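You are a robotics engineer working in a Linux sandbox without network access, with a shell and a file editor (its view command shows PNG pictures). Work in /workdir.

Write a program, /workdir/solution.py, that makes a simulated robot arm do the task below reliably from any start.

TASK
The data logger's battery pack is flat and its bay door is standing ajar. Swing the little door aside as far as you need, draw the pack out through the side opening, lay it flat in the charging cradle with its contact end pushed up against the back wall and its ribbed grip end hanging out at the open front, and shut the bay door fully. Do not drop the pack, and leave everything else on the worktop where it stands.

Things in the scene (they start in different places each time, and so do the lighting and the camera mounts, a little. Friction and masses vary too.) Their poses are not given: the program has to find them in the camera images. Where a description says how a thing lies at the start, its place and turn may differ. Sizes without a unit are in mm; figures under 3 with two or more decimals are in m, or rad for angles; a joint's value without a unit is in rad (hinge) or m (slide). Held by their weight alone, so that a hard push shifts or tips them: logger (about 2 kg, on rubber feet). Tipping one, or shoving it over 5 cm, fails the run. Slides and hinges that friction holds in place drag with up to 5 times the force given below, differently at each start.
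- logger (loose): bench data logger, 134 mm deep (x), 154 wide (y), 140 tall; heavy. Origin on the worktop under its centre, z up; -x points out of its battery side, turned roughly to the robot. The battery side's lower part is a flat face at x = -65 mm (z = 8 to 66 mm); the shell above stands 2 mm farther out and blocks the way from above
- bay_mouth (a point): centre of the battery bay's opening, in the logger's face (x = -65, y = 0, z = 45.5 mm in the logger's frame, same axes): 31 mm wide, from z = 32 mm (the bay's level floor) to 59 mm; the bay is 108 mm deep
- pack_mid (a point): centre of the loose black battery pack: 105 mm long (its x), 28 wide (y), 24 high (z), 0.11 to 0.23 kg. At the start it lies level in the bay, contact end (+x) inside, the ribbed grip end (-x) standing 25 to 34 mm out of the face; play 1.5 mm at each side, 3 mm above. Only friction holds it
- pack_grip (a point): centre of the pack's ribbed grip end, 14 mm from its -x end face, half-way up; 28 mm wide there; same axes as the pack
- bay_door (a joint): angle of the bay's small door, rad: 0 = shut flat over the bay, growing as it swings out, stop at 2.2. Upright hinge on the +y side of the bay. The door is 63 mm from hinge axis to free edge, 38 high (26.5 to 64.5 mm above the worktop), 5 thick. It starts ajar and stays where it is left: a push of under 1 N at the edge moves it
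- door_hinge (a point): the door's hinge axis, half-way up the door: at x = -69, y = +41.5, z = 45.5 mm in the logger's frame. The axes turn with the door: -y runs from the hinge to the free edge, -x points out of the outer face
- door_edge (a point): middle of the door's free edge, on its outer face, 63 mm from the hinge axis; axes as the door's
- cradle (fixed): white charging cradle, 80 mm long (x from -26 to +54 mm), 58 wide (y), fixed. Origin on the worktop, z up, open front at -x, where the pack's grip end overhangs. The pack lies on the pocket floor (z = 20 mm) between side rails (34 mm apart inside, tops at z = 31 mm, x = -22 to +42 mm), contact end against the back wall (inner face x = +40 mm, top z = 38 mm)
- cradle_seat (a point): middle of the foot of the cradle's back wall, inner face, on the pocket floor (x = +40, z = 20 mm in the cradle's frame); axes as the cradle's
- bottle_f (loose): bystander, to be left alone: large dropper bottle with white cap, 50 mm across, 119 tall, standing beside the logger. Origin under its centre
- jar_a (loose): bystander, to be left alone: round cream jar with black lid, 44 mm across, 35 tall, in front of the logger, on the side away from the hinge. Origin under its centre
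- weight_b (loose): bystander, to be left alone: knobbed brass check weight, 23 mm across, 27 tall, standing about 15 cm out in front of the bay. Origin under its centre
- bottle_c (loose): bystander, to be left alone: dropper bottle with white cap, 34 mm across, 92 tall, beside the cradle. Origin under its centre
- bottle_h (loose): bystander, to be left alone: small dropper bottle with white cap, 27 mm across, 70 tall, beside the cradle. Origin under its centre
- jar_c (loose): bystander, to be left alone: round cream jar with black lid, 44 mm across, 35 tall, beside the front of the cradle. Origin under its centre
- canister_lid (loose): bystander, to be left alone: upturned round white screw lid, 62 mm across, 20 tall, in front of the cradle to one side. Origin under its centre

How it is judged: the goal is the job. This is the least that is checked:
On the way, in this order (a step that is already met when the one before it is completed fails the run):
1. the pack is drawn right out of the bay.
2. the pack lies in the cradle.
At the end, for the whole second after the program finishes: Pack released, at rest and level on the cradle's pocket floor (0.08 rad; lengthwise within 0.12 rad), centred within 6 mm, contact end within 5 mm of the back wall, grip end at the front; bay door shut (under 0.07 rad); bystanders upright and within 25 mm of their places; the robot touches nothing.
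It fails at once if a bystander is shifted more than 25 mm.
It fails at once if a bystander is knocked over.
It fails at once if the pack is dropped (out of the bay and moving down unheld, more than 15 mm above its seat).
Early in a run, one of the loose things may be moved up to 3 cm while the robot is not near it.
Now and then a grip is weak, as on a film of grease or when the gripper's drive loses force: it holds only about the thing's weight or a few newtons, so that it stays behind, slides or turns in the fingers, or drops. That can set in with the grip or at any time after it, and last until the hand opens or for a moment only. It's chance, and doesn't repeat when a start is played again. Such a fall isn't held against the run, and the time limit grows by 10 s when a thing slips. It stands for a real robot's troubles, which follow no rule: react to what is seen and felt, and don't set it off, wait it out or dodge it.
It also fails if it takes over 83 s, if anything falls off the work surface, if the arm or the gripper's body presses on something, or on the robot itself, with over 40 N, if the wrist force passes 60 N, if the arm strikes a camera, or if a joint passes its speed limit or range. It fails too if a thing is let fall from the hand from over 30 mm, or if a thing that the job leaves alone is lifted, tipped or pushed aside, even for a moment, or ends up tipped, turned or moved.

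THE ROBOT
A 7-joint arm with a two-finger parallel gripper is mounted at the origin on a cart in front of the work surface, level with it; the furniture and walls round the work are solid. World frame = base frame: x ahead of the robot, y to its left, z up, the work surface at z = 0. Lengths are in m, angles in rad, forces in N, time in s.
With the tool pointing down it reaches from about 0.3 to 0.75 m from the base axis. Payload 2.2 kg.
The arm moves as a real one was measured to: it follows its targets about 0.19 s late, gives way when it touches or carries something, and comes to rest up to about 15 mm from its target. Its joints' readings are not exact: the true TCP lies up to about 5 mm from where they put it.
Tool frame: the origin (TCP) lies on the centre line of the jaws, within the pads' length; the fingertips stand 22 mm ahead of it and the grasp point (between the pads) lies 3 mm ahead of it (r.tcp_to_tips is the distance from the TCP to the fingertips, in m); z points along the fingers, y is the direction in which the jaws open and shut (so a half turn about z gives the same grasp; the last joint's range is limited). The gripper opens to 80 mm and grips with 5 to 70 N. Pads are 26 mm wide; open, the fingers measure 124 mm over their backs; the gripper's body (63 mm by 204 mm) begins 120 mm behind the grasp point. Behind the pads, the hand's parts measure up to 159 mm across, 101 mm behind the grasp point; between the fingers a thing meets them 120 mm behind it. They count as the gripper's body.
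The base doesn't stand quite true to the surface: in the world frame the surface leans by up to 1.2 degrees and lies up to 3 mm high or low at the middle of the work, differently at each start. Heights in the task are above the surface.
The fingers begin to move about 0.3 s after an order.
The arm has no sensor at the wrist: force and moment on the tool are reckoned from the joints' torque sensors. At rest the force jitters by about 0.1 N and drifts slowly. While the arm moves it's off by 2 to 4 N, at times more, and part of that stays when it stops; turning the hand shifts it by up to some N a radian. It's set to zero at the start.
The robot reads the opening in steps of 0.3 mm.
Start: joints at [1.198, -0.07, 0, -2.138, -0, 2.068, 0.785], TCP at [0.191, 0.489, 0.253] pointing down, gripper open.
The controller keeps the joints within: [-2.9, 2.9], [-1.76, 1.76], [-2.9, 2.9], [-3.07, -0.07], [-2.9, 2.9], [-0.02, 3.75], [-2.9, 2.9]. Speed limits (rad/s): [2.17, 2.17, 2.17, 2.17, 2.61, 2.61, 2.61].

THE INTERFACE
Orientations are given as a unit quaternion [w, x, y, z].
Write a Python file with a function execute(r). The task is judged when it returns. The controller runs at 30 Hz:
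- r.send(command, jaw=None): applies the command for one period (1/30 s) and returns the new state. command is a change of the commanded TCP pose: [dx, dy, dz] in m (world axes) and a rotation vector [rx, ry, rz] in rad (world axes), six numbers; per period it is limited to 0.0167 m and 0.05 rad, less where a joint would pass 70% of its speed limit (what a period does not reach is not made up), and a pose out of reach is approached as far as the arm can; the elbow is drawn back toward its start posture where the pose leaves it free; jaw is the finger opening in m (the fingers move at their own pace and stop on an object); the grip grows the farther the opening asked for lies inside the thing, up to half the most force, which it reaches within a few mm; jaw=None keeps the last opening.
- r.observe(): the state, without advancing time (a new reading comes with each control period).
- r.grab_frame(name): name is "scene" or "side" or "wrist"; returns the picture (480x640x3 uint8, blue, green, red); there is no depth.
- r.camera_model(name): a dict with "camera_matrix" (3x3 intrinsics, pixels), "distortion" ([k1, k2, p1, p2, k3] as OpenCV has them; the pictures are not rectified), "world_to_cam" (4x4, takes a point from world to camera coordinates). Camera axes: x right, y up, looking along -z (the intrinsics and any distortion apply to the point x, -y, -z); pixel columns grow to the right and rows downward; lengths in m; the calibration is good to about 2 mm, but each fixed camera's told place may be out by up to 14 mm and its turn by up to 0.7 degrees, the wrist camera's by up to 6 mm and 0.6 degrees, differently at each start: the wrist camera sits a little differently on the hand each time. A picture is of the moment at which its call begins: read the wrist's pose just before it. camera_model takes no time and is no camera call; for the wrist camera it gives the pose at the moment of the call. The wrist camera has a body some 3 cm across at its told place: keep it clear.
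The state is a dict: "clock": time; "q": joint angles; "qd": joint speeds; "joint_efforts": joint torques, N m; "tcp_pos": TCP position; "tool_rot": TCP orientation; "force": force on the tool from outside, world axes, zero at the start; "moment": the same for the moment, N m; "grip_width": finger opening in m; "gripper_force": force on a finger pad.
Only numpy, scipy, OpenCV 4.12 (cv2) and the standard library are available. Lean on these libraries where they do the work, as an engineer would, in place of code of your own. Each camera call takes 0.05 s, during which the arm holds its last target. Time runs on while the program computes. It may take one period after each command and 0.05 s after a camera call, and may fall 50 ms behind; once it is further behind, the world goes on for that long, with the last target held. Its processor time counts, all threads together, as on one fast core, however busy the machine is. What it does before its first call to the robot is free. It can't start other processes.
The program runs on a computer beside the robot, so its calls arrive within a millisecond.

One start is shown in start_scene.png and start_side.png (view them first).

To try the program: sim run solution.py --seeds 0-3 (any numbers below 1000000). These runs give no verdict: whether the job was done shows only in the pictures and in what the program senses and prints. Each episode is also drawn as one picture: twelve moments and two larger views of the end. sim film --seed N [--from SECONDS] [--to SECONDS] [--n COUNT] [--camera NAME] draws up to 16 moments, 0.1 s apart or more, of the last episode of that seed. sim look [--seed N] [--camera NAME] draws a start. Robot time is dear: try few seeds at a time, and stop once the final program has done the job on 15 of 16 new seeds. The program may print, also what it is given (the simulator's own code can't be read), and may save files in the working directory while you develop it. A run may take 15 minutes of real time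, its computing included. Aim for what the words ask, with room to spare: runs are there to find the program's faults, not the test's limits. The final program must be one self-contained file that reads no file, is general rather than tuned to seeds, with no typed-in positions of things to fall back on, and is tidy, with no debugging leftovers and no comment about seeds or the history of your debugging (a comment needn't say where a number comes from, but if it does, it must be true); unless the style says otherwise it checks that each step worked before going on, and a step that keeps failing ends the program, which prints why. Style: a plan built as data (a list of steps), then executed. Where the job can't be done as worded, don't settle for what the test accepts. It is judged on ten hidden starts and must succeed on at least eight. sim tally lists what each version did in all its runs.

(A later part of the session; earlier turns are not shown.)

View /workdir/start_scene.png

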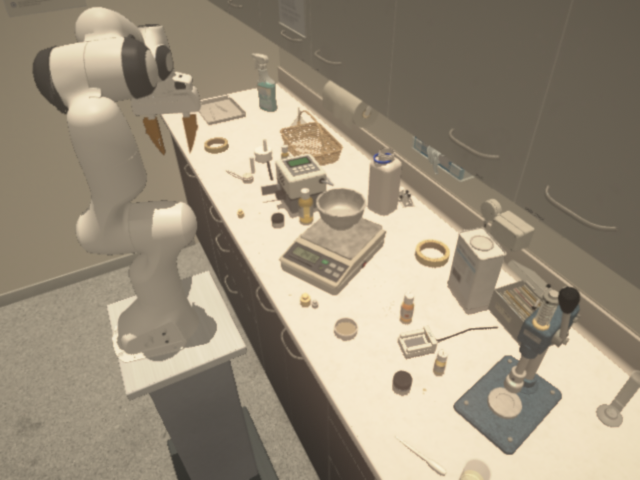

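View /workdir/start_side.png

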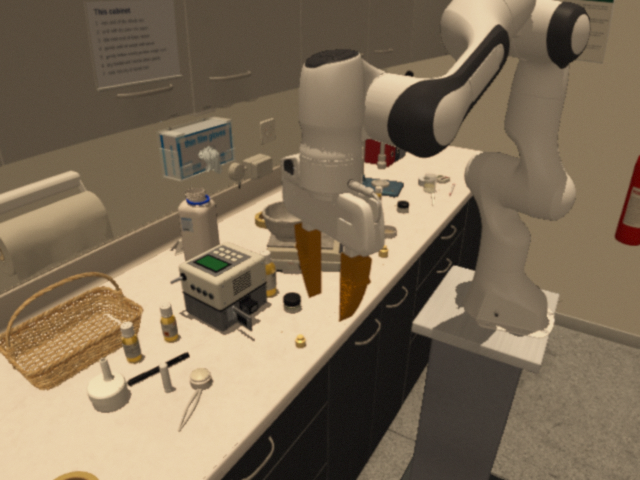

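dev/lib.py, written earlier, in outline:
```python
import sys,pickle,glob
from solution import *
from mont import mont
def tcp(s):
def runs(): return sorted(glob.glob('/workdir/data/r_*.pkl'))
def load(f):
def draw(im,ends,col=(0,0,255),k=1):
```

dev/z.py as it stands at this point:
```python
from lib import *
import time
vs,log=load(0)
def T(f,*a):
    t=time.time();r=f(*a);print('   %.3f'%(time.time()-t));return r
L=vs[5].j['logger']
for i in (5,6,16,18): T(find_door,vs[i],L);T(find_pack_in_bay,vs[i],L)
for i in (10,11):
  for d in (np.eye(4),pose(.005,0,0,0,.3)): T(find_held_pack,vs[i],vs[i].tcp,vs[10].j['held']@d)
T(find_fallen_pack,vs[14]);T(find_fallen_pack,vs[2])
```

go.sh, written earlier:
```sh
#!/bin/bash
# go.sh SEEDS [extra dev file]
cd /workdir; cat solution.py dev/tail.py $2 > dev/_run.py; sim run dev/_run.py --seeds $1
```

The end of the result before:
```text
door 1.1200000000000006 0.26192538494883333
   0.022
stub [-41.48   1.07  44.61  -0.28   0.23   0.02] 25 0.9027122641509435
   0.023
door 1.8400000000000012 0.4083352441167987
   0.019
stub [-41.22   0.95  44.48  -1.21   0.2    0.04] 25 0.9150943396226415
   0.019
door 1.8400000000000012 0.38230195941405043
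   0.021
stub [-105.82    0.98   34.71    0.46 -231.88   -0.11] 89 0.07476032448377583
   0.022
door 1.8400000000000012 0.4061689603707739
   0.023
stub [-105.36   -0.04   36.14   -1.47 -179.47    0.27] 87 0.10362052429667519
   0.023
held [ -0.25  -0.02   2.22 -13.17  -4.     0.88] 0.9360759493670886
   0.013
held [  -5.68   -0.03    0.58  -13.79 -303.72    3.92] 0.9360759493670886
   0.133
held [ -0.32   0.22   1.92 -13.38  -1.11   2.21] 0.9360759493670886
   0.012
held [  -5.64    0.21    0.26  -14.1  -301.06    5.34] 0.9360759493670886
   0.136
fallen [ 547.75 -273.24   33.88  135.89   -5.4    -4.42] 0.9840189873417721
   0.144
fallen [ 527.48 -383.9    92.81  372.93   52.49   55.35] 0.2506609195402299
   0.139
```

```bash
cd /workdir; dev/go.sh 0-2; python3 dev/lib.py -2
```

View /workdir/pics/a.png

```text
seed 0: ran (61.83 s, 0.15 s of it while the program computed)
  peaks (forces smoothed over 0.04 s; joint_speed as a share of its limit): {'wrist_N': 4.76, 'joint_speed': 0.44}
  printed:
    data/r_1799215081.222.pkl
      0.0 s  calibrate the wrist camera
      0.0 s  spot the logger
      0.0 s  find the cradle
    cradle [ 554.68 -274.52   -0.47  130.24    0.01   -0.  ]
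      4.0 s  measure the logger
    logger [ 548.25  387.1     6.37 -246.5    -6.9    14.67] 1.0
      7.8 s  open the door
    door 1.8000000000000012 0.3812995062514594
     13.3 s  find the pack
    stub [-40.65   1.02  44.5   -1.23   0.2    0.09] 25 0.9858490566037735
     13.6 s  grip the pack
    grip 0.026025 34.94766980409622 [   41.73     0.      25.23     1.07  -302.39 -3140.91]
     17.3 s  draw the pack out
    held [  1.31  -0.28  -4.41  -3.16 134.36   0.66] 0.9298850574712645
     22.3 s  failed: the pack has slipped in the fingers
     22.3 s  find the pack
    stub [-51.07   1.06  44.1    1.12  -0.04  -0.03] 33 0.47182377049180324
    fallen [ 419.04  424.9    21.48 -247.43  -10.01   13.27] 1.0
    near [ 417.6   423.79   20.41 -247.94  -28.88   15.54] 1.0
     28.1 s  grip the pack
    grip 0.025331 34.99562591314316 [  31.24    0.     28.35    1.24 -302.48 3140.19]
     31.8 s  draw the pack out
     31.8 s  carry the pack
    held [-2.34 -0.21 -0.75 -5.42 37.4  -0.21] 0.8561708860759493
    cradle [1.95 2.44 0.63 5.93 0.   0.02] [1. 1. 1. 1.]
     38.6 s  lay the pack in the cradle
    held [ 0.03  0.02 -0.03 -0.87  0.02  0.03] 0.8561708860759493
    held [-0.03  0.04  0.17 -0.36 -0.3   1.08] 0.8401898734177216
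    held [  0.04   0.01   0.13  -1.03 -20.63  -0.16] 0.8401898734177216
    down True [ -6.8   -0.08  -0.02  -3.   -25.01  -3.12]
    fwd True [  1.18   2.78   0.1    2.69 -17.73  -3.32]
     46.0 s  check the pack's seat
    seated [ 0.08  0.26  1.38 -4.27  4.12 -3.61] 1.0
     46.9 s  measure the logger again
    logger [ 547.67  387.22    6.36 -247.59   -7.54   11.58] 1.0
     51.5 s  shut the door
    door 1.7800000000000011 0.385267712033239
    shut True -72.78727995456549
    door 0.4 0.17403117174564506
    The pack is in the cradle and the door is shut.
    qmin [-0.66 -0.53 -1.14 -2.71 -0.6   2.07 -0.54] qmax [ 1.2   0.48  0.98 -1.86  0.75  2.85  2.47]
seed 1: ran (45.67 s)
  peaks (forces smoothed over 0.04 s; joint_speed as a share of its limit): {'wrist_N': 6.2, 'joint_speed': 0.44}
  printed:
    data/r_1799215081.331.pkl
      0.0 s  calibrate the wrist camera
      0.0 s  spot the logger
      0.0 s  find the cradle
    cradle [575.06 349.97   3.97 -35.86  -0.01  -0.07]
      2.6 s  measure the logger
    logger [ 525.83 -235.73   -2.98  250.84   13.87   -8.61] 1.0
      5.4 s  open the door
    door 1.7800000000000011 0.29946166938814817
     11.2 s  find the pack
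    stub [-47.89   1.46  44.6   -1.16   0.24   0.16] 29 1.0
     11.5 s  grip the pack
    grip 0.026025 34.929630160331726 [  34.66    0.     22.58   -0.51 -302.15 3141.05]
     15.1 s  draw the pack out
    held [ 0.62  0.09  2.32  2.25  9.19 -0.44] 0.9360759493670886
     17.1 s  carry the pack
    held [-0.01 -0.04 -0.03  0.42  1.41  1.38] 0.9360759493670886
    cradle [-1.6   0.39 -3.01  1.22  0.02 -0.06] [1. 1. 1. 1.]
     23.2 s  lay the pack in the cradle
    held [ 0.01 -0.02  0.01 -1.   -0.28  1.37] 0.9360759493670886
    held [-0.04  0.02  0.1   1.95  1.1   2.71] 0.9360759493670886
    held [  0.05   0.01   0.14  -0.92 -12.4    1.55] 0.8805379746835442
    down True [ -5.65   0.95  -1.26  -2.48 -17.11   3.77]
    fwd False [ 0.15 -2.61 -1.22 -1.08 -5.62  4.09]
     29.9 s  check the pack's seat
    seated [ 0.69 -2.17  0.35 -7.11 23.77  3.89] 0.9520569620253163
     31.2 s  measure the logger again
    logger [ 525.57 -236.06   -3.07  250.25   15.95  -10.45] 1.0
     35.5 s  shut the door
    door 1.7800000000000011 0.29292989086401977
    shut True -71.497837405281
    door 0.4 0.10116131809099757
    The pack is in the cradle and the door is shut.
    qmin [-0.77 -0.58 -0.78 -2.8  -0.62  2.07 -0.81] qmax [ 1.2   0.44  0.91 -2.14  0.71  2.88  1.98]
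seed 2: ran (49.27 s)
  peaks (forces smoothed over 0.04 s; joint_speed as a share of its limit): {'wrist_N': 6.77, 'joint_speed': 0.4}
  printed:
    data/r_1799215081.251.pkl
      0.0 s  calibrate the wrist camera
      0.0 s  spot the logger
      0.0 s  find the cradle
    cradle [ 494.55 -346.39   -6.63 -228.     -0.02   -0.02]
      3.9 s  measure the logger
    logger [ 594.19  344.23    4.14 -207.14   -9.49    7.53] 1.0
      7.3 s  open the door
    door 1.7800000000000011 0.3058187422453037
     12.8 s  find the pack
    stub [-43.21   1.87  44.12  -0.65   0.18   0.07] 27 0.9869318181818181
     13.1 s  grip the pack
    grip 0.026025 34.972694367170334 [   39.07     0.      24.31     1.3   -302.3  -3140.74]
     16.4 s  draw the pack out
    held [-0.84 -0.32  2.   -3.4   4.3   0.9 ] 0.904113924050633
     18.4 s  carry the pack
    held [-0.06  0.06 -0.   -0.07  8.39 -1.45] 0.904113924050633
    cradle [-1.5   3.55  2.27  0.58 -0.03 -0.05] [1.   1.   0.69 1.  ]
     25.5 s  lay the pack in the cradle
    held [-0.02  0.04  0.04 -1.75 -0.41 -1.57] 0.9200949367088607
    held [-0.05 -0.06  0.16  1.48  2.46 -1.1 ] 0.9200949367088607
    held [  0.01   0.08   0.13  -0.28 -16.51  -0.58] 0.9200949367088607
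    down True [ -6.65  -0.3    0.45  -0.97 -21.68  -3.52]
    fwd True [  0.84   1.44   0.42   3.47 -17.48  -5.48]
     32.5 s  check the pack's seat
    seated [ 1.07  0.42  1.18  2.29  3.78 -5.47] 1.0
     33.5 s  measure the logger again
    logger [ 593.15  345.33    4.09 -206.89   -5.83   13.62] 1.0
     38.1 s  shut the door
    door 1.7800000000000011 0.34609436846339875
    shut True -73.10619696185928
    door 0.4 0.14882350327084307
    The pack is in the cradle and the door is shut.
    qmin [-0.8  -0.53 -0.94 -2.72 -0.61  2.07 -0.26] qmax [ 1.2   0.46  0.88 -1.96  0.69  3.    2.25]
seed 0 drawn, picture: /workdir/pics/film_10_0.png
seed 1 drawn, picture: /workdir/pics/film_10_1.png
seed 2 drawn, picture: /workdir/pics/film_10_2.png
3 run
```

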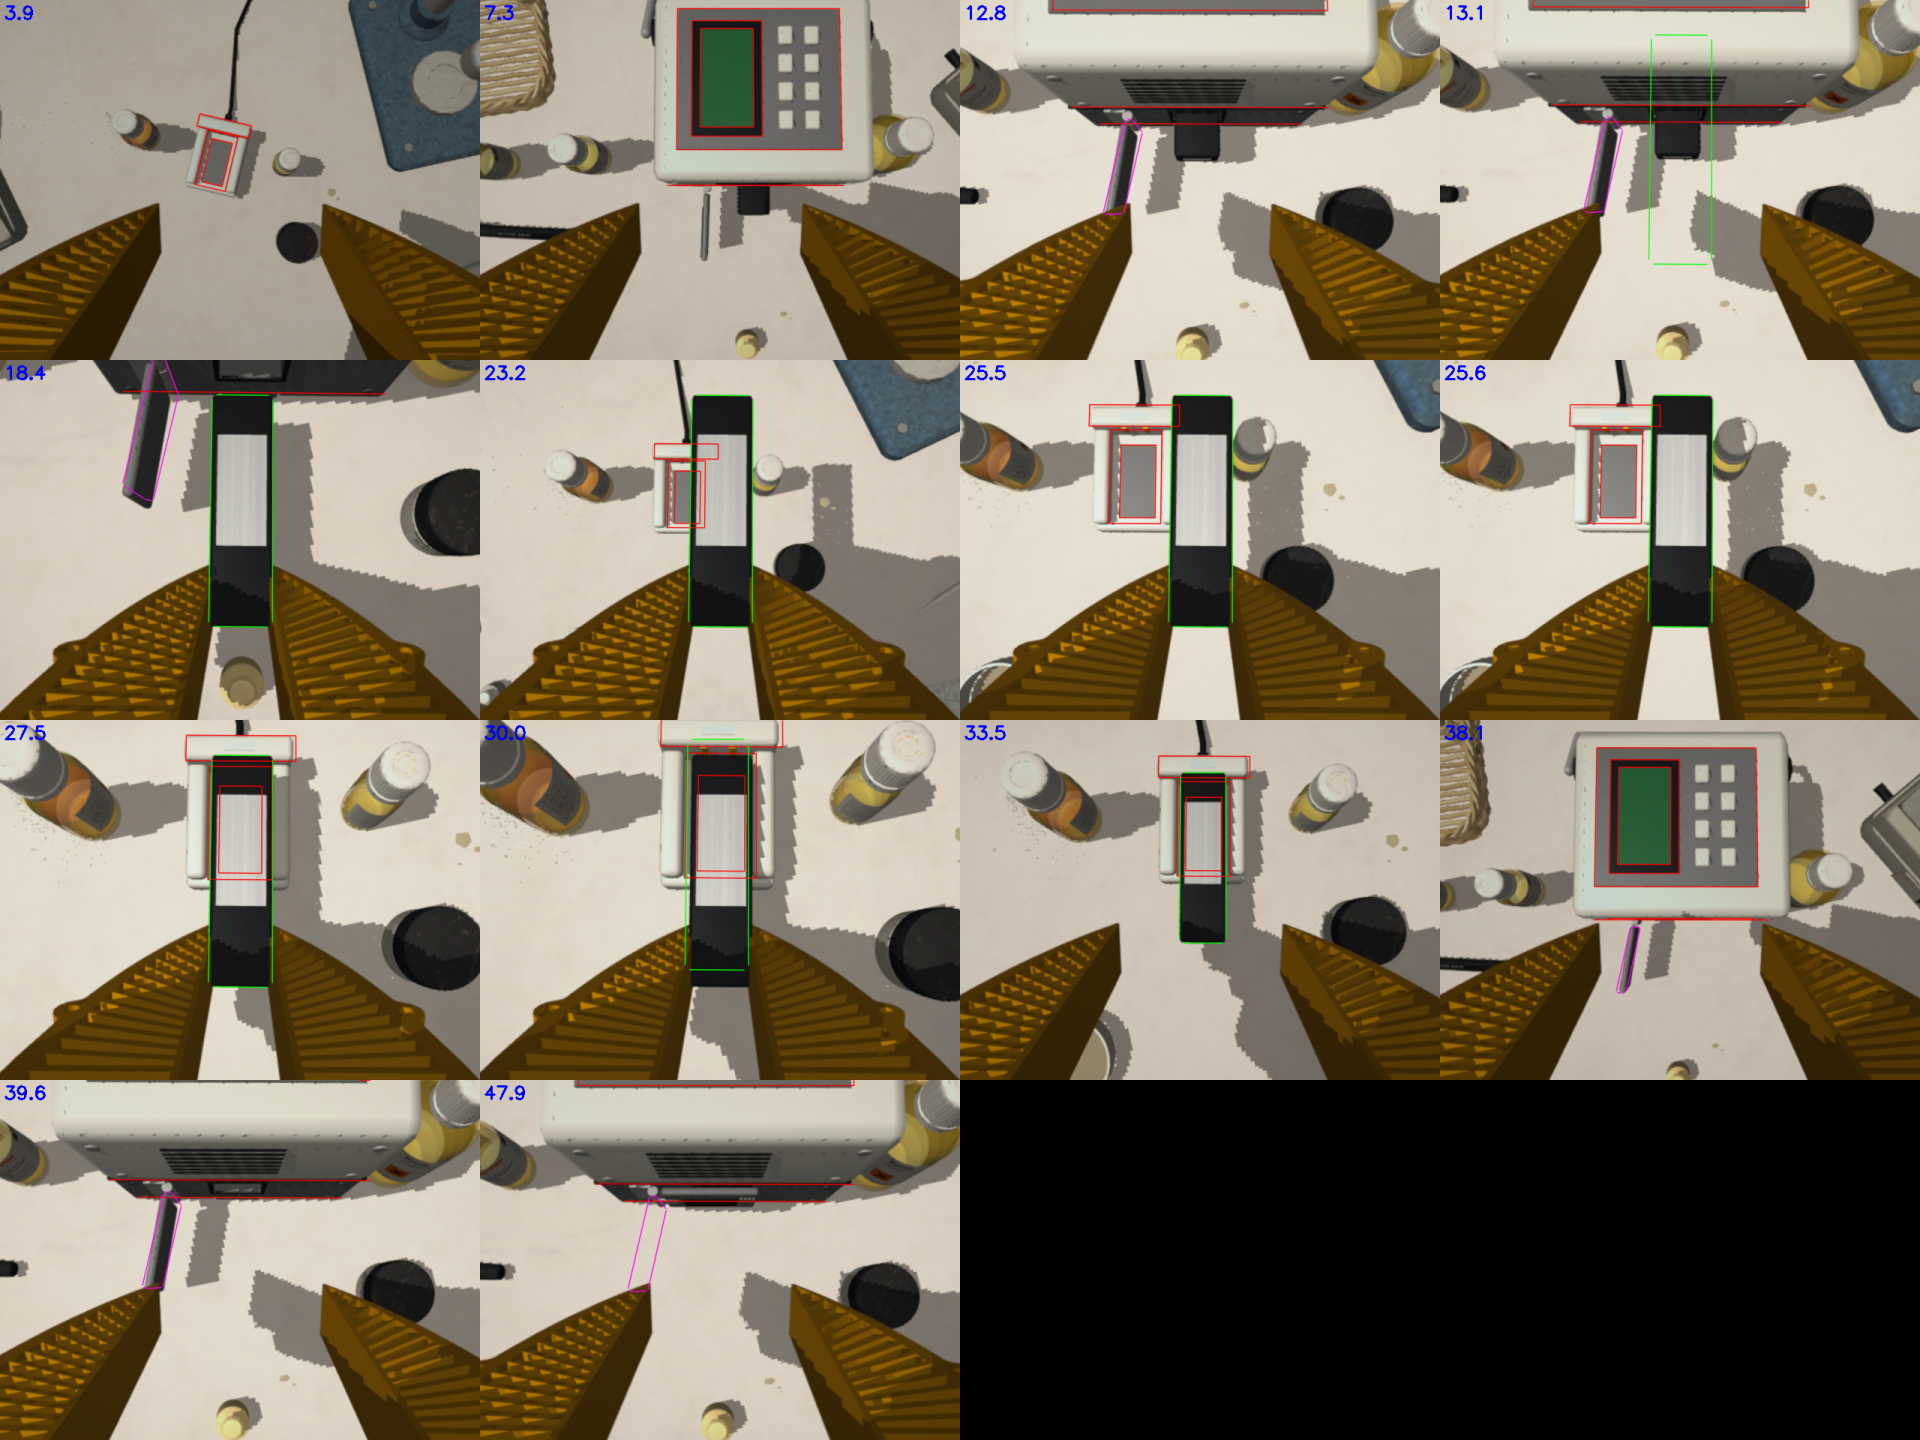

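```bash
cd /workdir; cat > dev/z.py <<'E'
from lib import *
vs,log=load(1);J=vs[-1].j
def show(a,b,F,st=2):
  for s,t,c,e in log[::st]:
    if a<s['clock']<b:
        R=F[:3,:3].T;print(f"{s['clock']:.2f}",(inv(F)@tcp(s))[:3,3]*1000,R@e[:3]*1000,R@e[3:]*1000,R@s['force'],R@s['moment'],round(s['grip_width']*1000,1),round(s['gripper_force'],1))
show(15.5,22,J['logger'],3)
vs,log=load(3);J=vs[-1].j;print();show(25,29.5,J['cradle'],3)
o=[]
for k in (1,2,3):
    v=load(k)[0][-1];im=cv2.resize(v.image,None,fx=4,fy=4,interpolation=cv2.INTER_CUBIC);im=(255*(im/255)**.6).astype(np.uint8);o.append(im[400:800,950:1600])
for k in (1,2,3):
    v=load(k)[0][-1];im=cv2.resize(v.image,None,fx=4,fy=4,interpolation=cv2.INTER_CUBIC);im=(255*(im/255)**.6).astype(np.uint8);T=v.j['logger']@door_pose(0);draw(im,v.project(apply(T,outline(-2.5,2.5,-29,29,19))),k=4);o.append(im[400:800,950:1600])
vs=load(1)[0];o+=[cv2.resize(overlay(vs[i],vs[i+1].j),(650,400)) for i in (6,7,9)]
cv2.imwrite('pics/a.png',mont(o))
E
python3 dev/z.py
```

View /workdir/pics/a.png

```text
15.53 [-93.12  -1.84  84.65] [-2.6   2.6  -4.27] [-2.72  0.82  7.29] [ 7.39 -9.02  2.43] [-1.25 -0.69 -0.91] 39.9 0.0
15.63 [-92.51  -2.18  77.79] [-1.54  2.95 -2.86] [-2.75 -1.57  6.25] [ 9.51 -8.    2.43] [-1.09 -1.03 -0.92] 39.9 0.0
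15.73 [-92.3   -2.16  70.47] [-0.02  2.94 -1.15] [-1.33 -4.07  4.36] [10.44 -6.76  2.5 ] [-0.9  -1.19 -0.9 ] 39.9 0.0
15.83 [-91.18  -1.74  64.31] [ 0.47  2.54 -0.19] [-0.4  -5.17  3.44] [ 8.17 -7.18  2.04] [-0.99 -0.83 -0.8 ] 39.9 0.0
15.93 [-89.24  -1.29  59.74] [-0.18  2.1   0.18] [-0.41 -5.02  3.77] [ 7.47 -5.59  1.8 ] [-0.72 -0.68 -0.66] 39.9 0.0
16.03 [-87.56  -0.95  56.66] [-1.04  1.78  0.62] [-0.51 -4.47  4.29] [ 8.02 -5.91  2.27] [-0.76 -0.78 -0.73] 39.9 0.0
16.13 [-87.21  -0.43  55.15] [-1.07  1.25  1.09] [-0.16 -3.98  3.48] [ 7.56 -6.03  2.23] [-0.76 -0.71 -0.69] 39.9 0.0
16.23 [-88.25   0.66  55.11] [0.03 0.17 0.94] [-0.09 -3.39  0.84] [ 7.97 -6.38  2.6 ] [-0.82 -0.81 -0.76] 39.9 0.0
16.33 [-89.51   2.14  55.54] [ 1.26 -1.31  0.58] [-0.66 -2.45 -2.43] [ 7.38 -6.73  2.56] [-0.88 -0.72 -0.75] 39.9 0.0
16.43 [-90.04   2.88  55.84] [ 1.76 -2.05  0.36] [-0.79 -1.48 -4.15] [ 7.43 -6.97  2.08] [-0.93 -0.71 -0.8 ] 39.9 0.0
16.53 [-89.47   2.56  55.95] [ 1.18 -1.73  0.3 ] [-0.39 -0.57 -3.53] [ 7.58 -6.62  1.85] [-0.9  -0.7  -0.75] 39.9 0.0
16.63 [-88.28   1.82  56.06] [-0.01 -0.99  0.2 ] [-0.02  0.29 -1.66] [ 6.92 -5.91  1.59] [-0.78 -0.56 -0.69] 39.9 0.0
16.73 [-87.39   1.25  56.13] [-0.9  -0.42  0.13] [ 0.27  0.91 -0.25] [ 6.69 -5.75  1.48] [-0.77 -0.54 -0.65] 39.9 0.0
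16.83 [-87.31   1.21  56.17] [-0.98 -0.38  0.09] [ 0.41  1.24 -0.26] [ 6.76 -5.75  1.29] [-0.8  -0.52 -0.67] 39.9 0.0
16.93 [-87.8    1.57  56.2 ] [-0.49 -0.74  0.06] [ 0.48  1.43 -1.35] [ 7.43 -6.32  1.27] [-0.88 -0.62 -0.72] 39.9 0.0
17.03 [-88.26   1.89  56.22] [-0.03 -1.06  0.03] [ 0.58  1.64 -2.37] [ 7.47 -6.54  1.64] [-0.89 -0.65 -0.76] 39.9 0.0
17.13 [-88.21   1.88  56.26] [-0.07 -1.05 -0.  ] [ 0.7   1.92 -2.43] [ 7.47 -6.47  1.75] [-0.88 -0.66 -0.75] 33.7 0.0
17.23 [-87.69   1.37  56.19] [-0.59 -0.54  0.06] [ 1.11  2.17 -1.47] [ 5.64 -8.37  4.02] [-1.35 -0.42 -0.94] 26.0 35.0
17.33 [-87.38   1.23  56.24] [-0.91 -0.4   0.02] [ 0.99  2.4  -1.01] [ 7.33 -6.67  0.75] [-0.91 -0.57 -0.74] 26.0 34.9
17.43 [-87.38   1.24  56.24] [-1.03 -0.41  0.02] [ 0.99  2.4  -1.03] [ 7.36 -7.04  1.04] [-1.02 -0.6  -0.79] 25.3 35.0
17.53 [-87.69   1.46  56.27] [-2.11 -0.63  0.05] [ 1.13  2.69 -1.79] [ 8.32 -9.25  0.71] [-1.6  -0.85 -1.03] 25.3 35.0
17.63 [-88.47   1.57  56.14] [-4.94 -0.74  0.35] [ 2.37  3.8  -3.38] [  9.18 -10.45   2.02] [-2.   -1.19 -1.14] 25.3 35.0
17.73 [-91.05   1.75  55.88] [-7.89 -0.94  0.86] [ 2.86  4.26 -2.54] [  9.89 -10.33   2.46] [-1.96 -1.36 -1.13] 25.3 35.0
17.83 [-97.68   2.18  55.3 ] [-7.54 -1.37  1.72] [ 2.59  2.26 -1.03] [ 9.76 -9.5   2.74] [-1.83 -1.32 -1.14] 25.3 35.0
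17.93 [-106.91    2.81   54.54] [-3.83 -2.01  2.73] [ 2.45 -0.75 -1.15] [10.45 -9.55  2.2 ] [-1.81 -1.37 -1.23] 25.3 35.0
18.03 [-114.6     3.26   54.11] [ 0.53 -2.47  3.32] [ 2.47 -2.82 -2.2 ] [10.69 -9.38  3.16] [-1.66 -1.48 -1.24] 25.3 35.0
18.13 [-117.29    3.29   54.37] [ 2.   -2.5   3.11] [ 2.31 -3.27 -2.89] [10.5  -7.86  2.1 ] [-1.29 -1.26 -1.1 ] 25.3 35.0
18.23 [-116.82    3.09   54.63] [ 0.76 -2.3   2.85] [ 2.09 -2.85 -2.17] [ 9.16 -7.64  1.85] [-1.15 -0.83 -0.98] 25.3 35.0
18.33 [-116.81    3.1    54.68] [-1.47 -2.31  2.81] [ 2.02 -2.69 -1.92] [10.5  -7.95  1.56] [-1.25 -1.16 -1.04] 25.3 35.0
18.43 [-117.85    3.21   54.61] [-4.88 -2.42  2.87] [ 1.98 -1.33 -1.07] [11.24 -8.21  2.31] [-1.25 -1.33 -1.04] 25.3 35.0
18.53 [-122.7     3.5    54.21] [-6.49 -2.72  3.27] [ 1.98 -0.33 -0.5 ] [12.06 -8.31  3.68] [-1.25 -1.59 -1.11] 25.3 35.0
18.63 [-131.54    3.92   53.63] [-5.59 -3.14  3.85] [ 1.85 -0.49 -0.79] [10.67 -7.81  1.65] [-1.26 -1.28 -1.03] 25.3 35.0
18.73 [-142.51    4.29   53.05] [-3.36 -3.53  4.45] [ 1.65 -1.66 -2.18] [ 8.82 -7.9   0.67] [-1.26 -0.89 -0.96] 25.3 35.0
18.83 [-153.51    4.32   52.36] [-1.25 -3.57  5.14] [ 1.87 -3.29 -4.08] [ 9.13 -6.83  0.89] [-1.03 -0.96 -0.89] 25.3 35.0
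18.93 [-163.15    4.07   51.73] [-0.05 -3.32  5.78] [ 2.72 -4.32 -5.81] [11.29 -7.86  0.79] [-1.14 -1.25 -1.  ] 25.3 35.0
19.03 [-171.03    4.18   51.64] [ 0.44 -3.45  5.87] [ 2.55 -4.39 -6.85] [10.93 -8.09  0.67] [-1.16 -1.12 -1.01] 25.3 35.0
19.13 [-177.51    3.98   51.34] [ 1.19 -3.26  6.17] [ 2.81 -5.07 -6.97] [11.   -7.38  0.5 ] [-1.   -1.19 -0.95] 25.3 35.0
19.23 [-181.93    3.48   50.79] [ 2.1  -2.75  6.73] [ 3.45 -5.61 -6.72] [ 9.71 -6.19 -0.15] [-0.83 -0.81 -0.85] 25.3 35.0
19.38 [-183.15    2.86   50.94] [ 1.96 -2.14  6.58] [ 3.69 -5.41 -5.3 ] [ 9.66 -6.54 -0.93] [-0.93 -0.74 -0.83] 25.3 35.0
19.48 [-182.72    2.74   51.35] [ 1.26 -1.98  5.8 ] [ 3.5  -4.85 -4.44] [ 9.61 -6.26 -0.66] [-0.87 -0.76 -0.82] 25.3 35.0
19.58 [-182.46    2.5    51.31] [ 0.9  -1.52  3.84] [ 3.47 -3.24 -3.81] [ 9.87 -5.59 -0.51] [-0.75 -0.8  -0.8 ] 25.3 35.0
19.68 [-182.49    1.8    50.71] [ 0.63 -0.38  0.38] [ 4.08 -1.02 -2.29] [ 9.23 -5.65  0.52] [-0.72 -0.77 -0.78] 25.3 35.0
19.78 [-182.83    1.95   48.74] [ 0.48  0.04 -2.96] [ 2.6   0.32 -1.12] [ 9.5  -6.14  1.38] [-0.78 -0.84 -0.81] 25.3 35.0
19.88 [-183.94    2.65   44.14] [ 1.08 -0.11 -3.38] [-0.54 -0.56 -1.78] [ 8.83 -6.33  1.17] [-0.79 -0.77 -0.78] 25.3 35.0
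19.98 [-185.27    2.1    37.84] [ 2.07  0.78 -0.3 ] [ 0.55 -3.06 -2.23] [ 8.93 -6.42  2.45] [-0.73 -0.92 -0.75] 25.3 35.0
20.08 [-185.81    1.92   34.25] [2.34 1.08 1.55] [ 1.63 -3.92 -2.79] [ 7.85 -5.45  3.91] [-0.63 -1.02 -0.74] 25.3 35.0
20.18 [-185.18    2.73   34.65] [ 1.34  0.28 -0.5 ] [ 0.14 -2.5  -1.84] [ 8.1  -5.98  3.74] [-0.77 -1.01 -0.81] 25.3 35.0
20.28 [-184.63    3.16   35.01] [ 0.27 -0.2  -3.05] [-1.05 -1.34 -1.33] [ 7.85 -6.48  3.2 ] [-0.88 -0.89 -0.82] 25.3 35.0
20.38 [-184.84    3.21   33.97] [-0.06 -0.28 -3.85] [-1.28 -0.77 -1.32] [ 8.5  -6.97  3.77] [-0.94 -1.13 -0.85] 25.3 35.0
20.48 [-185.22    3.19   32.44] [-0.14 -0.27 -3.14] [-1.06 -0.26 -1.7 ] [ 9.69 -6.58  4.24] [-0.89 -1.5  -0.89] 25.3 35.0
20.58 [-185.36    3.18   31.86] [-0.3  -0.27 -2.74] [-0.9   0.19 -1.83] [ 9.79 -6.57  4.48] [-0.89 -1.52 -0.89] 25.3 35.0
20.68 [-185.35    3.21   31.91] [-0.45 -0.3  -2.77] [-0.85  0.66 -1.85] [ 9.76 -6.85  4.42] [-0.99 -1.48 -0.95] 25.3 35.0
20.78 [-185.34    3.24   31.97] [-0.49 -0.33 -2.76] [-0.81  1.02 -1.95] [ 9.54 -6.8   4.49] [-0.97 -1.44 -0.94] 25.3 35.0
20.88 [-185.33    3.25   32.01] [-0.49 -0.34 -2.77] [-0.73  1.34 -2.12] [ 9.46 -6.94  4.37] [-0.99 -1.4  -0.94] 25.3 35.0
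20.98 [-185.32    3.27   32.04] [-0.49 -0.36 -2.79] [-0.65  1.64 -2.28] [ 9.31 -7.01  4.43] [-1.02 -1.37 -0.94] 25.3 35.0
21.08 [-185.31    3.29   32.08] [-0.5  -0.38 -2.84] [-0.6   1.94 -2.42] [ 9.27 -7.07  4.29] [-1.04 -1.35 -0.97] 25.3 35.0
21.18 [-185.32    3.3    32.1 ] [-0.49 -0.39 -2.86] [-0.55  2.18 -2.43] [ 9.43 -6.57  3.22] [-0.9  -1.21 -0.87] 26.7 12.6
21.28 [-185.48    3.33   31.6 ] [-0.33 -0.42 -2.36] [-0.58  1.89 -2.87] [ 9.57 -5.9   2.98] [-0.77 -1.1  -0.81] 34.4 0.0
21.38 [-185.52    3.26   30.92] [-0.29 -0.35 -1.68] [-0.51  1.56 -3.1 ] [ 9.39 -5.96  3.25] [-0.73 -1.08 -0.79] 39.2 0.0
21.48 [-185.32    3.08   30.62] [-0.48 -0.17 -1.38] [-0.24  1.58 -2.77] [ 9.24 -5.53  2.94] [-0.67 -1.03 -0.77] 39.9 0.0
21.58 [-185.11    3.03   30.65] [-0.69 -0.12 -1.41] [-0.46  1.74 -2.09] [ 9.32 -5.52  2.65] [-0.7  -1.05 -0.75] 39.9 0.0
21.68 [-185.08    3.05   30.67] [-0.75 -0.13 -1.03] [-0.69  1.81 -1.62] [ 9.3  -5.51  2.45] [-0.69 -1.   -0.75] 39.9 0.0
21.78 [-185.08    3.05   30.67] [-0.88 -0.12  1.18] [-0.69  1.81 -1.61] [ 9.36 -5.4   2.46] [-0.67 -1.02 -0.75] 39.9 0.0
21.88 [-185.17    3.3    31.22] [-1.07 -0.32  5.47] [-1.33  1.86 -1.45] [ 9.3  -5.74  2.13] [-0.71 -1.   -0.78] 39.9 0.0
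21.98 [-184.81    2.98   34.76] [-1.85  0.06  9.02] [0.32 1.99 0.88] [ 8.2  -5.78  0.65] [-0.77 -0.73 -0.73] 39.9 0.0

25.08 [-58.95  -0.23  58.93] [-1.03  0.38 -2.98] [ 2.95  7.38 -3.68] [-7.41  1.77 -2.14] [ 0.1   0.89 -0.04] 26.0 35.0
25.18 [-60.16   0.2   56.07] [ 0.18 -0.05 -0.73] [-1.01  1.74  3.89] [-7.    1.79 -1.15] [ 0.11  0.82 -0.03] 26.0 35.0
25.28 [-60.74   0.35  54.63] [ 0.76 -0.2   0.62] [-4.54 -2.18 11.71] [-7.08  2.42 -1.11] [0.1  0.82 0.01] 26.0 35.0
25.38 [-60.42   0.23  54.6 ] [ 0.44 -0.07  0.7 ] [-4.49 -1.62 12.26] [-7.44  2.3  -1.4 ] [ 0.12  0.82 -0.02] 26.0 35.0
25.48 [-59.99  -0.02  54.63] [0.01 0.17 0.72] [0.18 0.18 1.42] [-7.44  2.44 -1.3 ] [0.11 0.81 0.02] 26.0 35.0
25.58 [-59.78  -0.18  54.61] [-0.2   0.34  0.77] [ 3.38  0.86 -5.35] [-7.29  2.42 -1.6 ] [0.09 0.84 0.01] 26.0 35.0
25.68 [-59.84  -0.05  54.57] [-0.14  0.21  0.76] [ 2.67 -0.13 -3.34] [-7.05  2.45 -1.79] [0.1  0.88 0.02] 26.0 35.0
25.78 [-59.48   0.47  54.83] [-0.5  -0.31 -0.12] [-0.29  0.67  0.59] [-7.05  2.49 -1.71] [0.16 0.89 0.04] 26.0 35.0
25.88 [-58.31   0.2   55.12] [-1.67 -0.04 -2.02] [ 0.8   5.1  -0.14] [-7.69  2.67 -2.16] [0.12 0.89 0.02] 26.0 35.0
25.98 [-57.96   0.15  54.22] [-2.02  0.01 -3.6 ] [ 2.58  7.69 -1.93] [-6.89  2.28 -1.55] [0.11 0.85 0.  ] 26.0 35.0
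26.08 [-58.53   0.53  51.28] [-1.45 -0.37 -3.47] [ 2.77  7.11 -3.36] [-6.92  0.99 -1.71] [ 0.14  0.87 -0.1 ] 26.0 35.0
26.18 [-59.35   0.67  47.02] [-0.63 -0.52 -1.68] [ 2.07  4.62 -3.36] [-7.93  1.9  -2.68] [ 0.15  0.94 -0.03] 26.0 35.0
26.28 [-59.84   0.27  43.18] [-0.14 -0.12  0.68] [ 1.55  2.05 -1.57] [-7.19  1.52 -2.77] [ 0.15  0.95 -0.06] 26.0 35.0
26.38 [-59.98  -0.21  41.34] [-0.    0.36  1.98] [ 0.14 -0.25  3.55] [-6.9   1.71 -2.96] [ 0.12  0.96 -0.05] 26.0 35.0
26.48 [-59.93  -0.21  41.31] [-0.05  0.36  1.89] [-1.96 -1.36  8.71] [-7.06  1.37 -2.98] [ 0.15  0.95 -0.09] 26.0 35.0
26.58 [-59.72   0.08  41.53] [-0.26  0.07  1.12] [-2.2  -0.08  8.41] [-7.14  1.13 -3.03] [ 0.16  0.96 -0.1 ] 26.0 35.0
26.68 [-59.3    0.33  41.84] [-0.68 -0.18 -0.34] [-1.13  2.92  6.7 ] [-7.13  0.95 -2.9 ] [ 0.13  0.95 -0.14] 26.0 35.0
26.78 [-59.3    0.68  41.63] [-0.68 -0.52 -1.57] [-0.27  4.64  5.73] [-7.34  0.62 -2.61] [ 0.15  0.93 -0.14] 26.0 35.0
26.88 [-59.55   0.91  40.29] [-0.43 -0.76 -1.76] [-0.7   4.44  6.54] [-6.98  0.7  -2.68] [ 0.14  0.97 -0.13] 26.0 35.0
26.98 [-59.45   1.09  38.71] [-0.53 -0.93 -1.71] [-2.19  4.69  7.18] [-8.74  0.02  0.42] [ 0.02  0.78 -0.22] 26.0 35.0
27.08 [-58.77   1.26  38.78] [-1.21 -1.1  -1.55] [-3.57  6.42  7.05] [-8.1   0.42 -1.14] [ 0.13  0.86 -0.16] 26.0 35.0
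27.18 [-58.72   1.14  38.79] [-1.26 -0.98 -0.73] [-2.22  4.71  1.52] [-7.74 -0.1  -0.95] [ 0.08  0.73 -0.23] 26.0 35.0
27.33 [-58.55   0.87  38.81] [-1.38 -0.71 -0.25] [-1.14  1.32 -6.08] [-8.1   0.01  0.09] [ 0.09  0.73 -0.19] 26.0 35.0
27.43 [-58.48   0.9   38.9 ] [-0.83 -0.74 -0.16] [-4.07 -0.78 -0.33] [-8.09  1.28 -0.62] [ 0.36  0.75 -0.06] 26.0 35.0
27.53 [-58.33   0.72  38.95] [ 0.21 -0.56 -0.2 ] [-6.08 -2.59  4.32] [-8.5   1.17 -0.8 ] [ 0.41  0.81 -0.1 ] 26.0 35.0
27.63 [-57.92   0.2   39.03] [ 1.26 -0.04 -0.3 ] [-5.58 -3.25  3.98] [-8.48  1.18 -1.27] [ 0.35  0.86 -0.1 ] 26.0 35.0
27.73 [-57.25  -0.62  39.13] [ 2.12  0.77 -0.41] [-4.87 -3.86  3.45] [-8.42  1.43 -1.56] [ 0.32  0.88 -0.09] 26.0 35.0
27.83 [-56.26  -1.68  39.2 ] [ 2.66  1.84 -0.49] [-4.46 -4.58  3.89] [-8.48  1.54 -1.74] [ 0.25  0.92 -0.08] 26.0 35.0
27.93 [-54.86  -2.36  39.21] [ 2.78  2.51 -0.51] [-4.41 -4.91  4.4 ] [-8.76  1.91 -2.13] [ 0.2   0.95 -0.07] 26.0 35.0
28.03 [-53.24  -2.47  39.21] [ 2.66  2.63 -0.51] [-4.65 -4.81  4.54] [-8.51  1.46 -1.58] [ 0.17  0.9  -0.07] 26.0 35.0
28.13 [-52.99  -2.37  39.2 ] [ 3.91  2.52 -0.49] [-5.12 -6.02  4.85] [-10.47   0.25  -0.07] [-0.12  1.41 -0.21] 26.0 35.0
28.23 [-52.92  -2.4   39.23] [ 5.3   2.56 -0.53] [-5.37 -7.03  4.62] [-11.11   0.1   -0.06] [-0.13  1.6  -0.23] 26.0 35.0
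28.33 [-52.86  -2.43  39.28] [ 6.2   2.59 -0.57] [-4.73 -7.68  3.19] [-11.65   0.05   0.15] [-0.1   1.79 -0.27] 26.0 35.0
28.43 [-52.83  -2.48  39.3 ] [ 6.52  2.64 -0.59] [-2.55 -6.78  0.14] [-12.1   -0.37   0.46] [-0.13  1.88 -0.32] 26.0 35.0
28.53 [-52.82  -2.49  39.3 ] [ 6.57  2.65 -0.59] [-0.28 -5.44 -2.09] [-12.16  -0.21   0.51] [-0.08  1.91 -0.33] 26.0 35.0
28.63 [-52.81  -2.5   39.3 ] [ 6.53  2.66 -0.6 ] [ 1.3  -4.3  -2.87] [-12.06   0.03   0.26] [-0.01  1.92 -0.3 ] 26.0 35.0
28.73 [-52.8   -2.5   39.31] [ 6.49  2.66 -0.6 ] [ 1.73 -4.23 -2.69] [-12.04   0.27   0.13] [ 0.05  1.95 -0.22] 26.0 35.0
28.83 [-51.37  -2.88  39.42] [ 5.04  3.04 -0.71] [ 2.09 -3.36 -2.22] [-8.28  1.19 -2.75] [ 0.18  0.93 -0.11] 32.3 0.0
28.93 [-47.13  -4.24  39.7 ] [ 0.79  4.39 -0.99] [ 3.18 -0.31 -1.03] [-7.52  2.01 -3.26] [ 0.18  0.88 -0.02] 38.9 0.0
29.03 [-44.96  -5.12  39.27] [-1.37  5.27 -0.56] [ 3.21 -0.07  1.71] [-6.78  2.16 -2.45] [0.17 0.77 0.  ] 39.9 0.0
29.13 [-45.76  -4.38  38.54] [-0.57  4.53  0.17] [ 1.58 -2.32  4.48] [-6.1   2.34 -2.8 ] [0.14 0.86 0.05] 39.9 0.0
29.23 [-47.48  -2.14  38.37] [1.14 2.3  0.47] [-0.31 -3.82  4.25] [-5.77  1.65 -2.72] [ 0.19  0.85 -0.02] 39.9 0.0
29.33 [-48.38   0.81  39.17] [ 1.94 -0.65  1.13] [-2.74 -3.19  2.42] [-7.67  0.63 -2.74] [ 0.16  0.89 -0.13] 39.9 0.0
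29.43 [-47.48   3.62  41.65] [ 0.77 -3.45  2.6 ] [-7.08 -0.91  0.06] [-7.5   1.25 -2.93] [ 0.25  0.88 -0.11] 39.9 0.2
```

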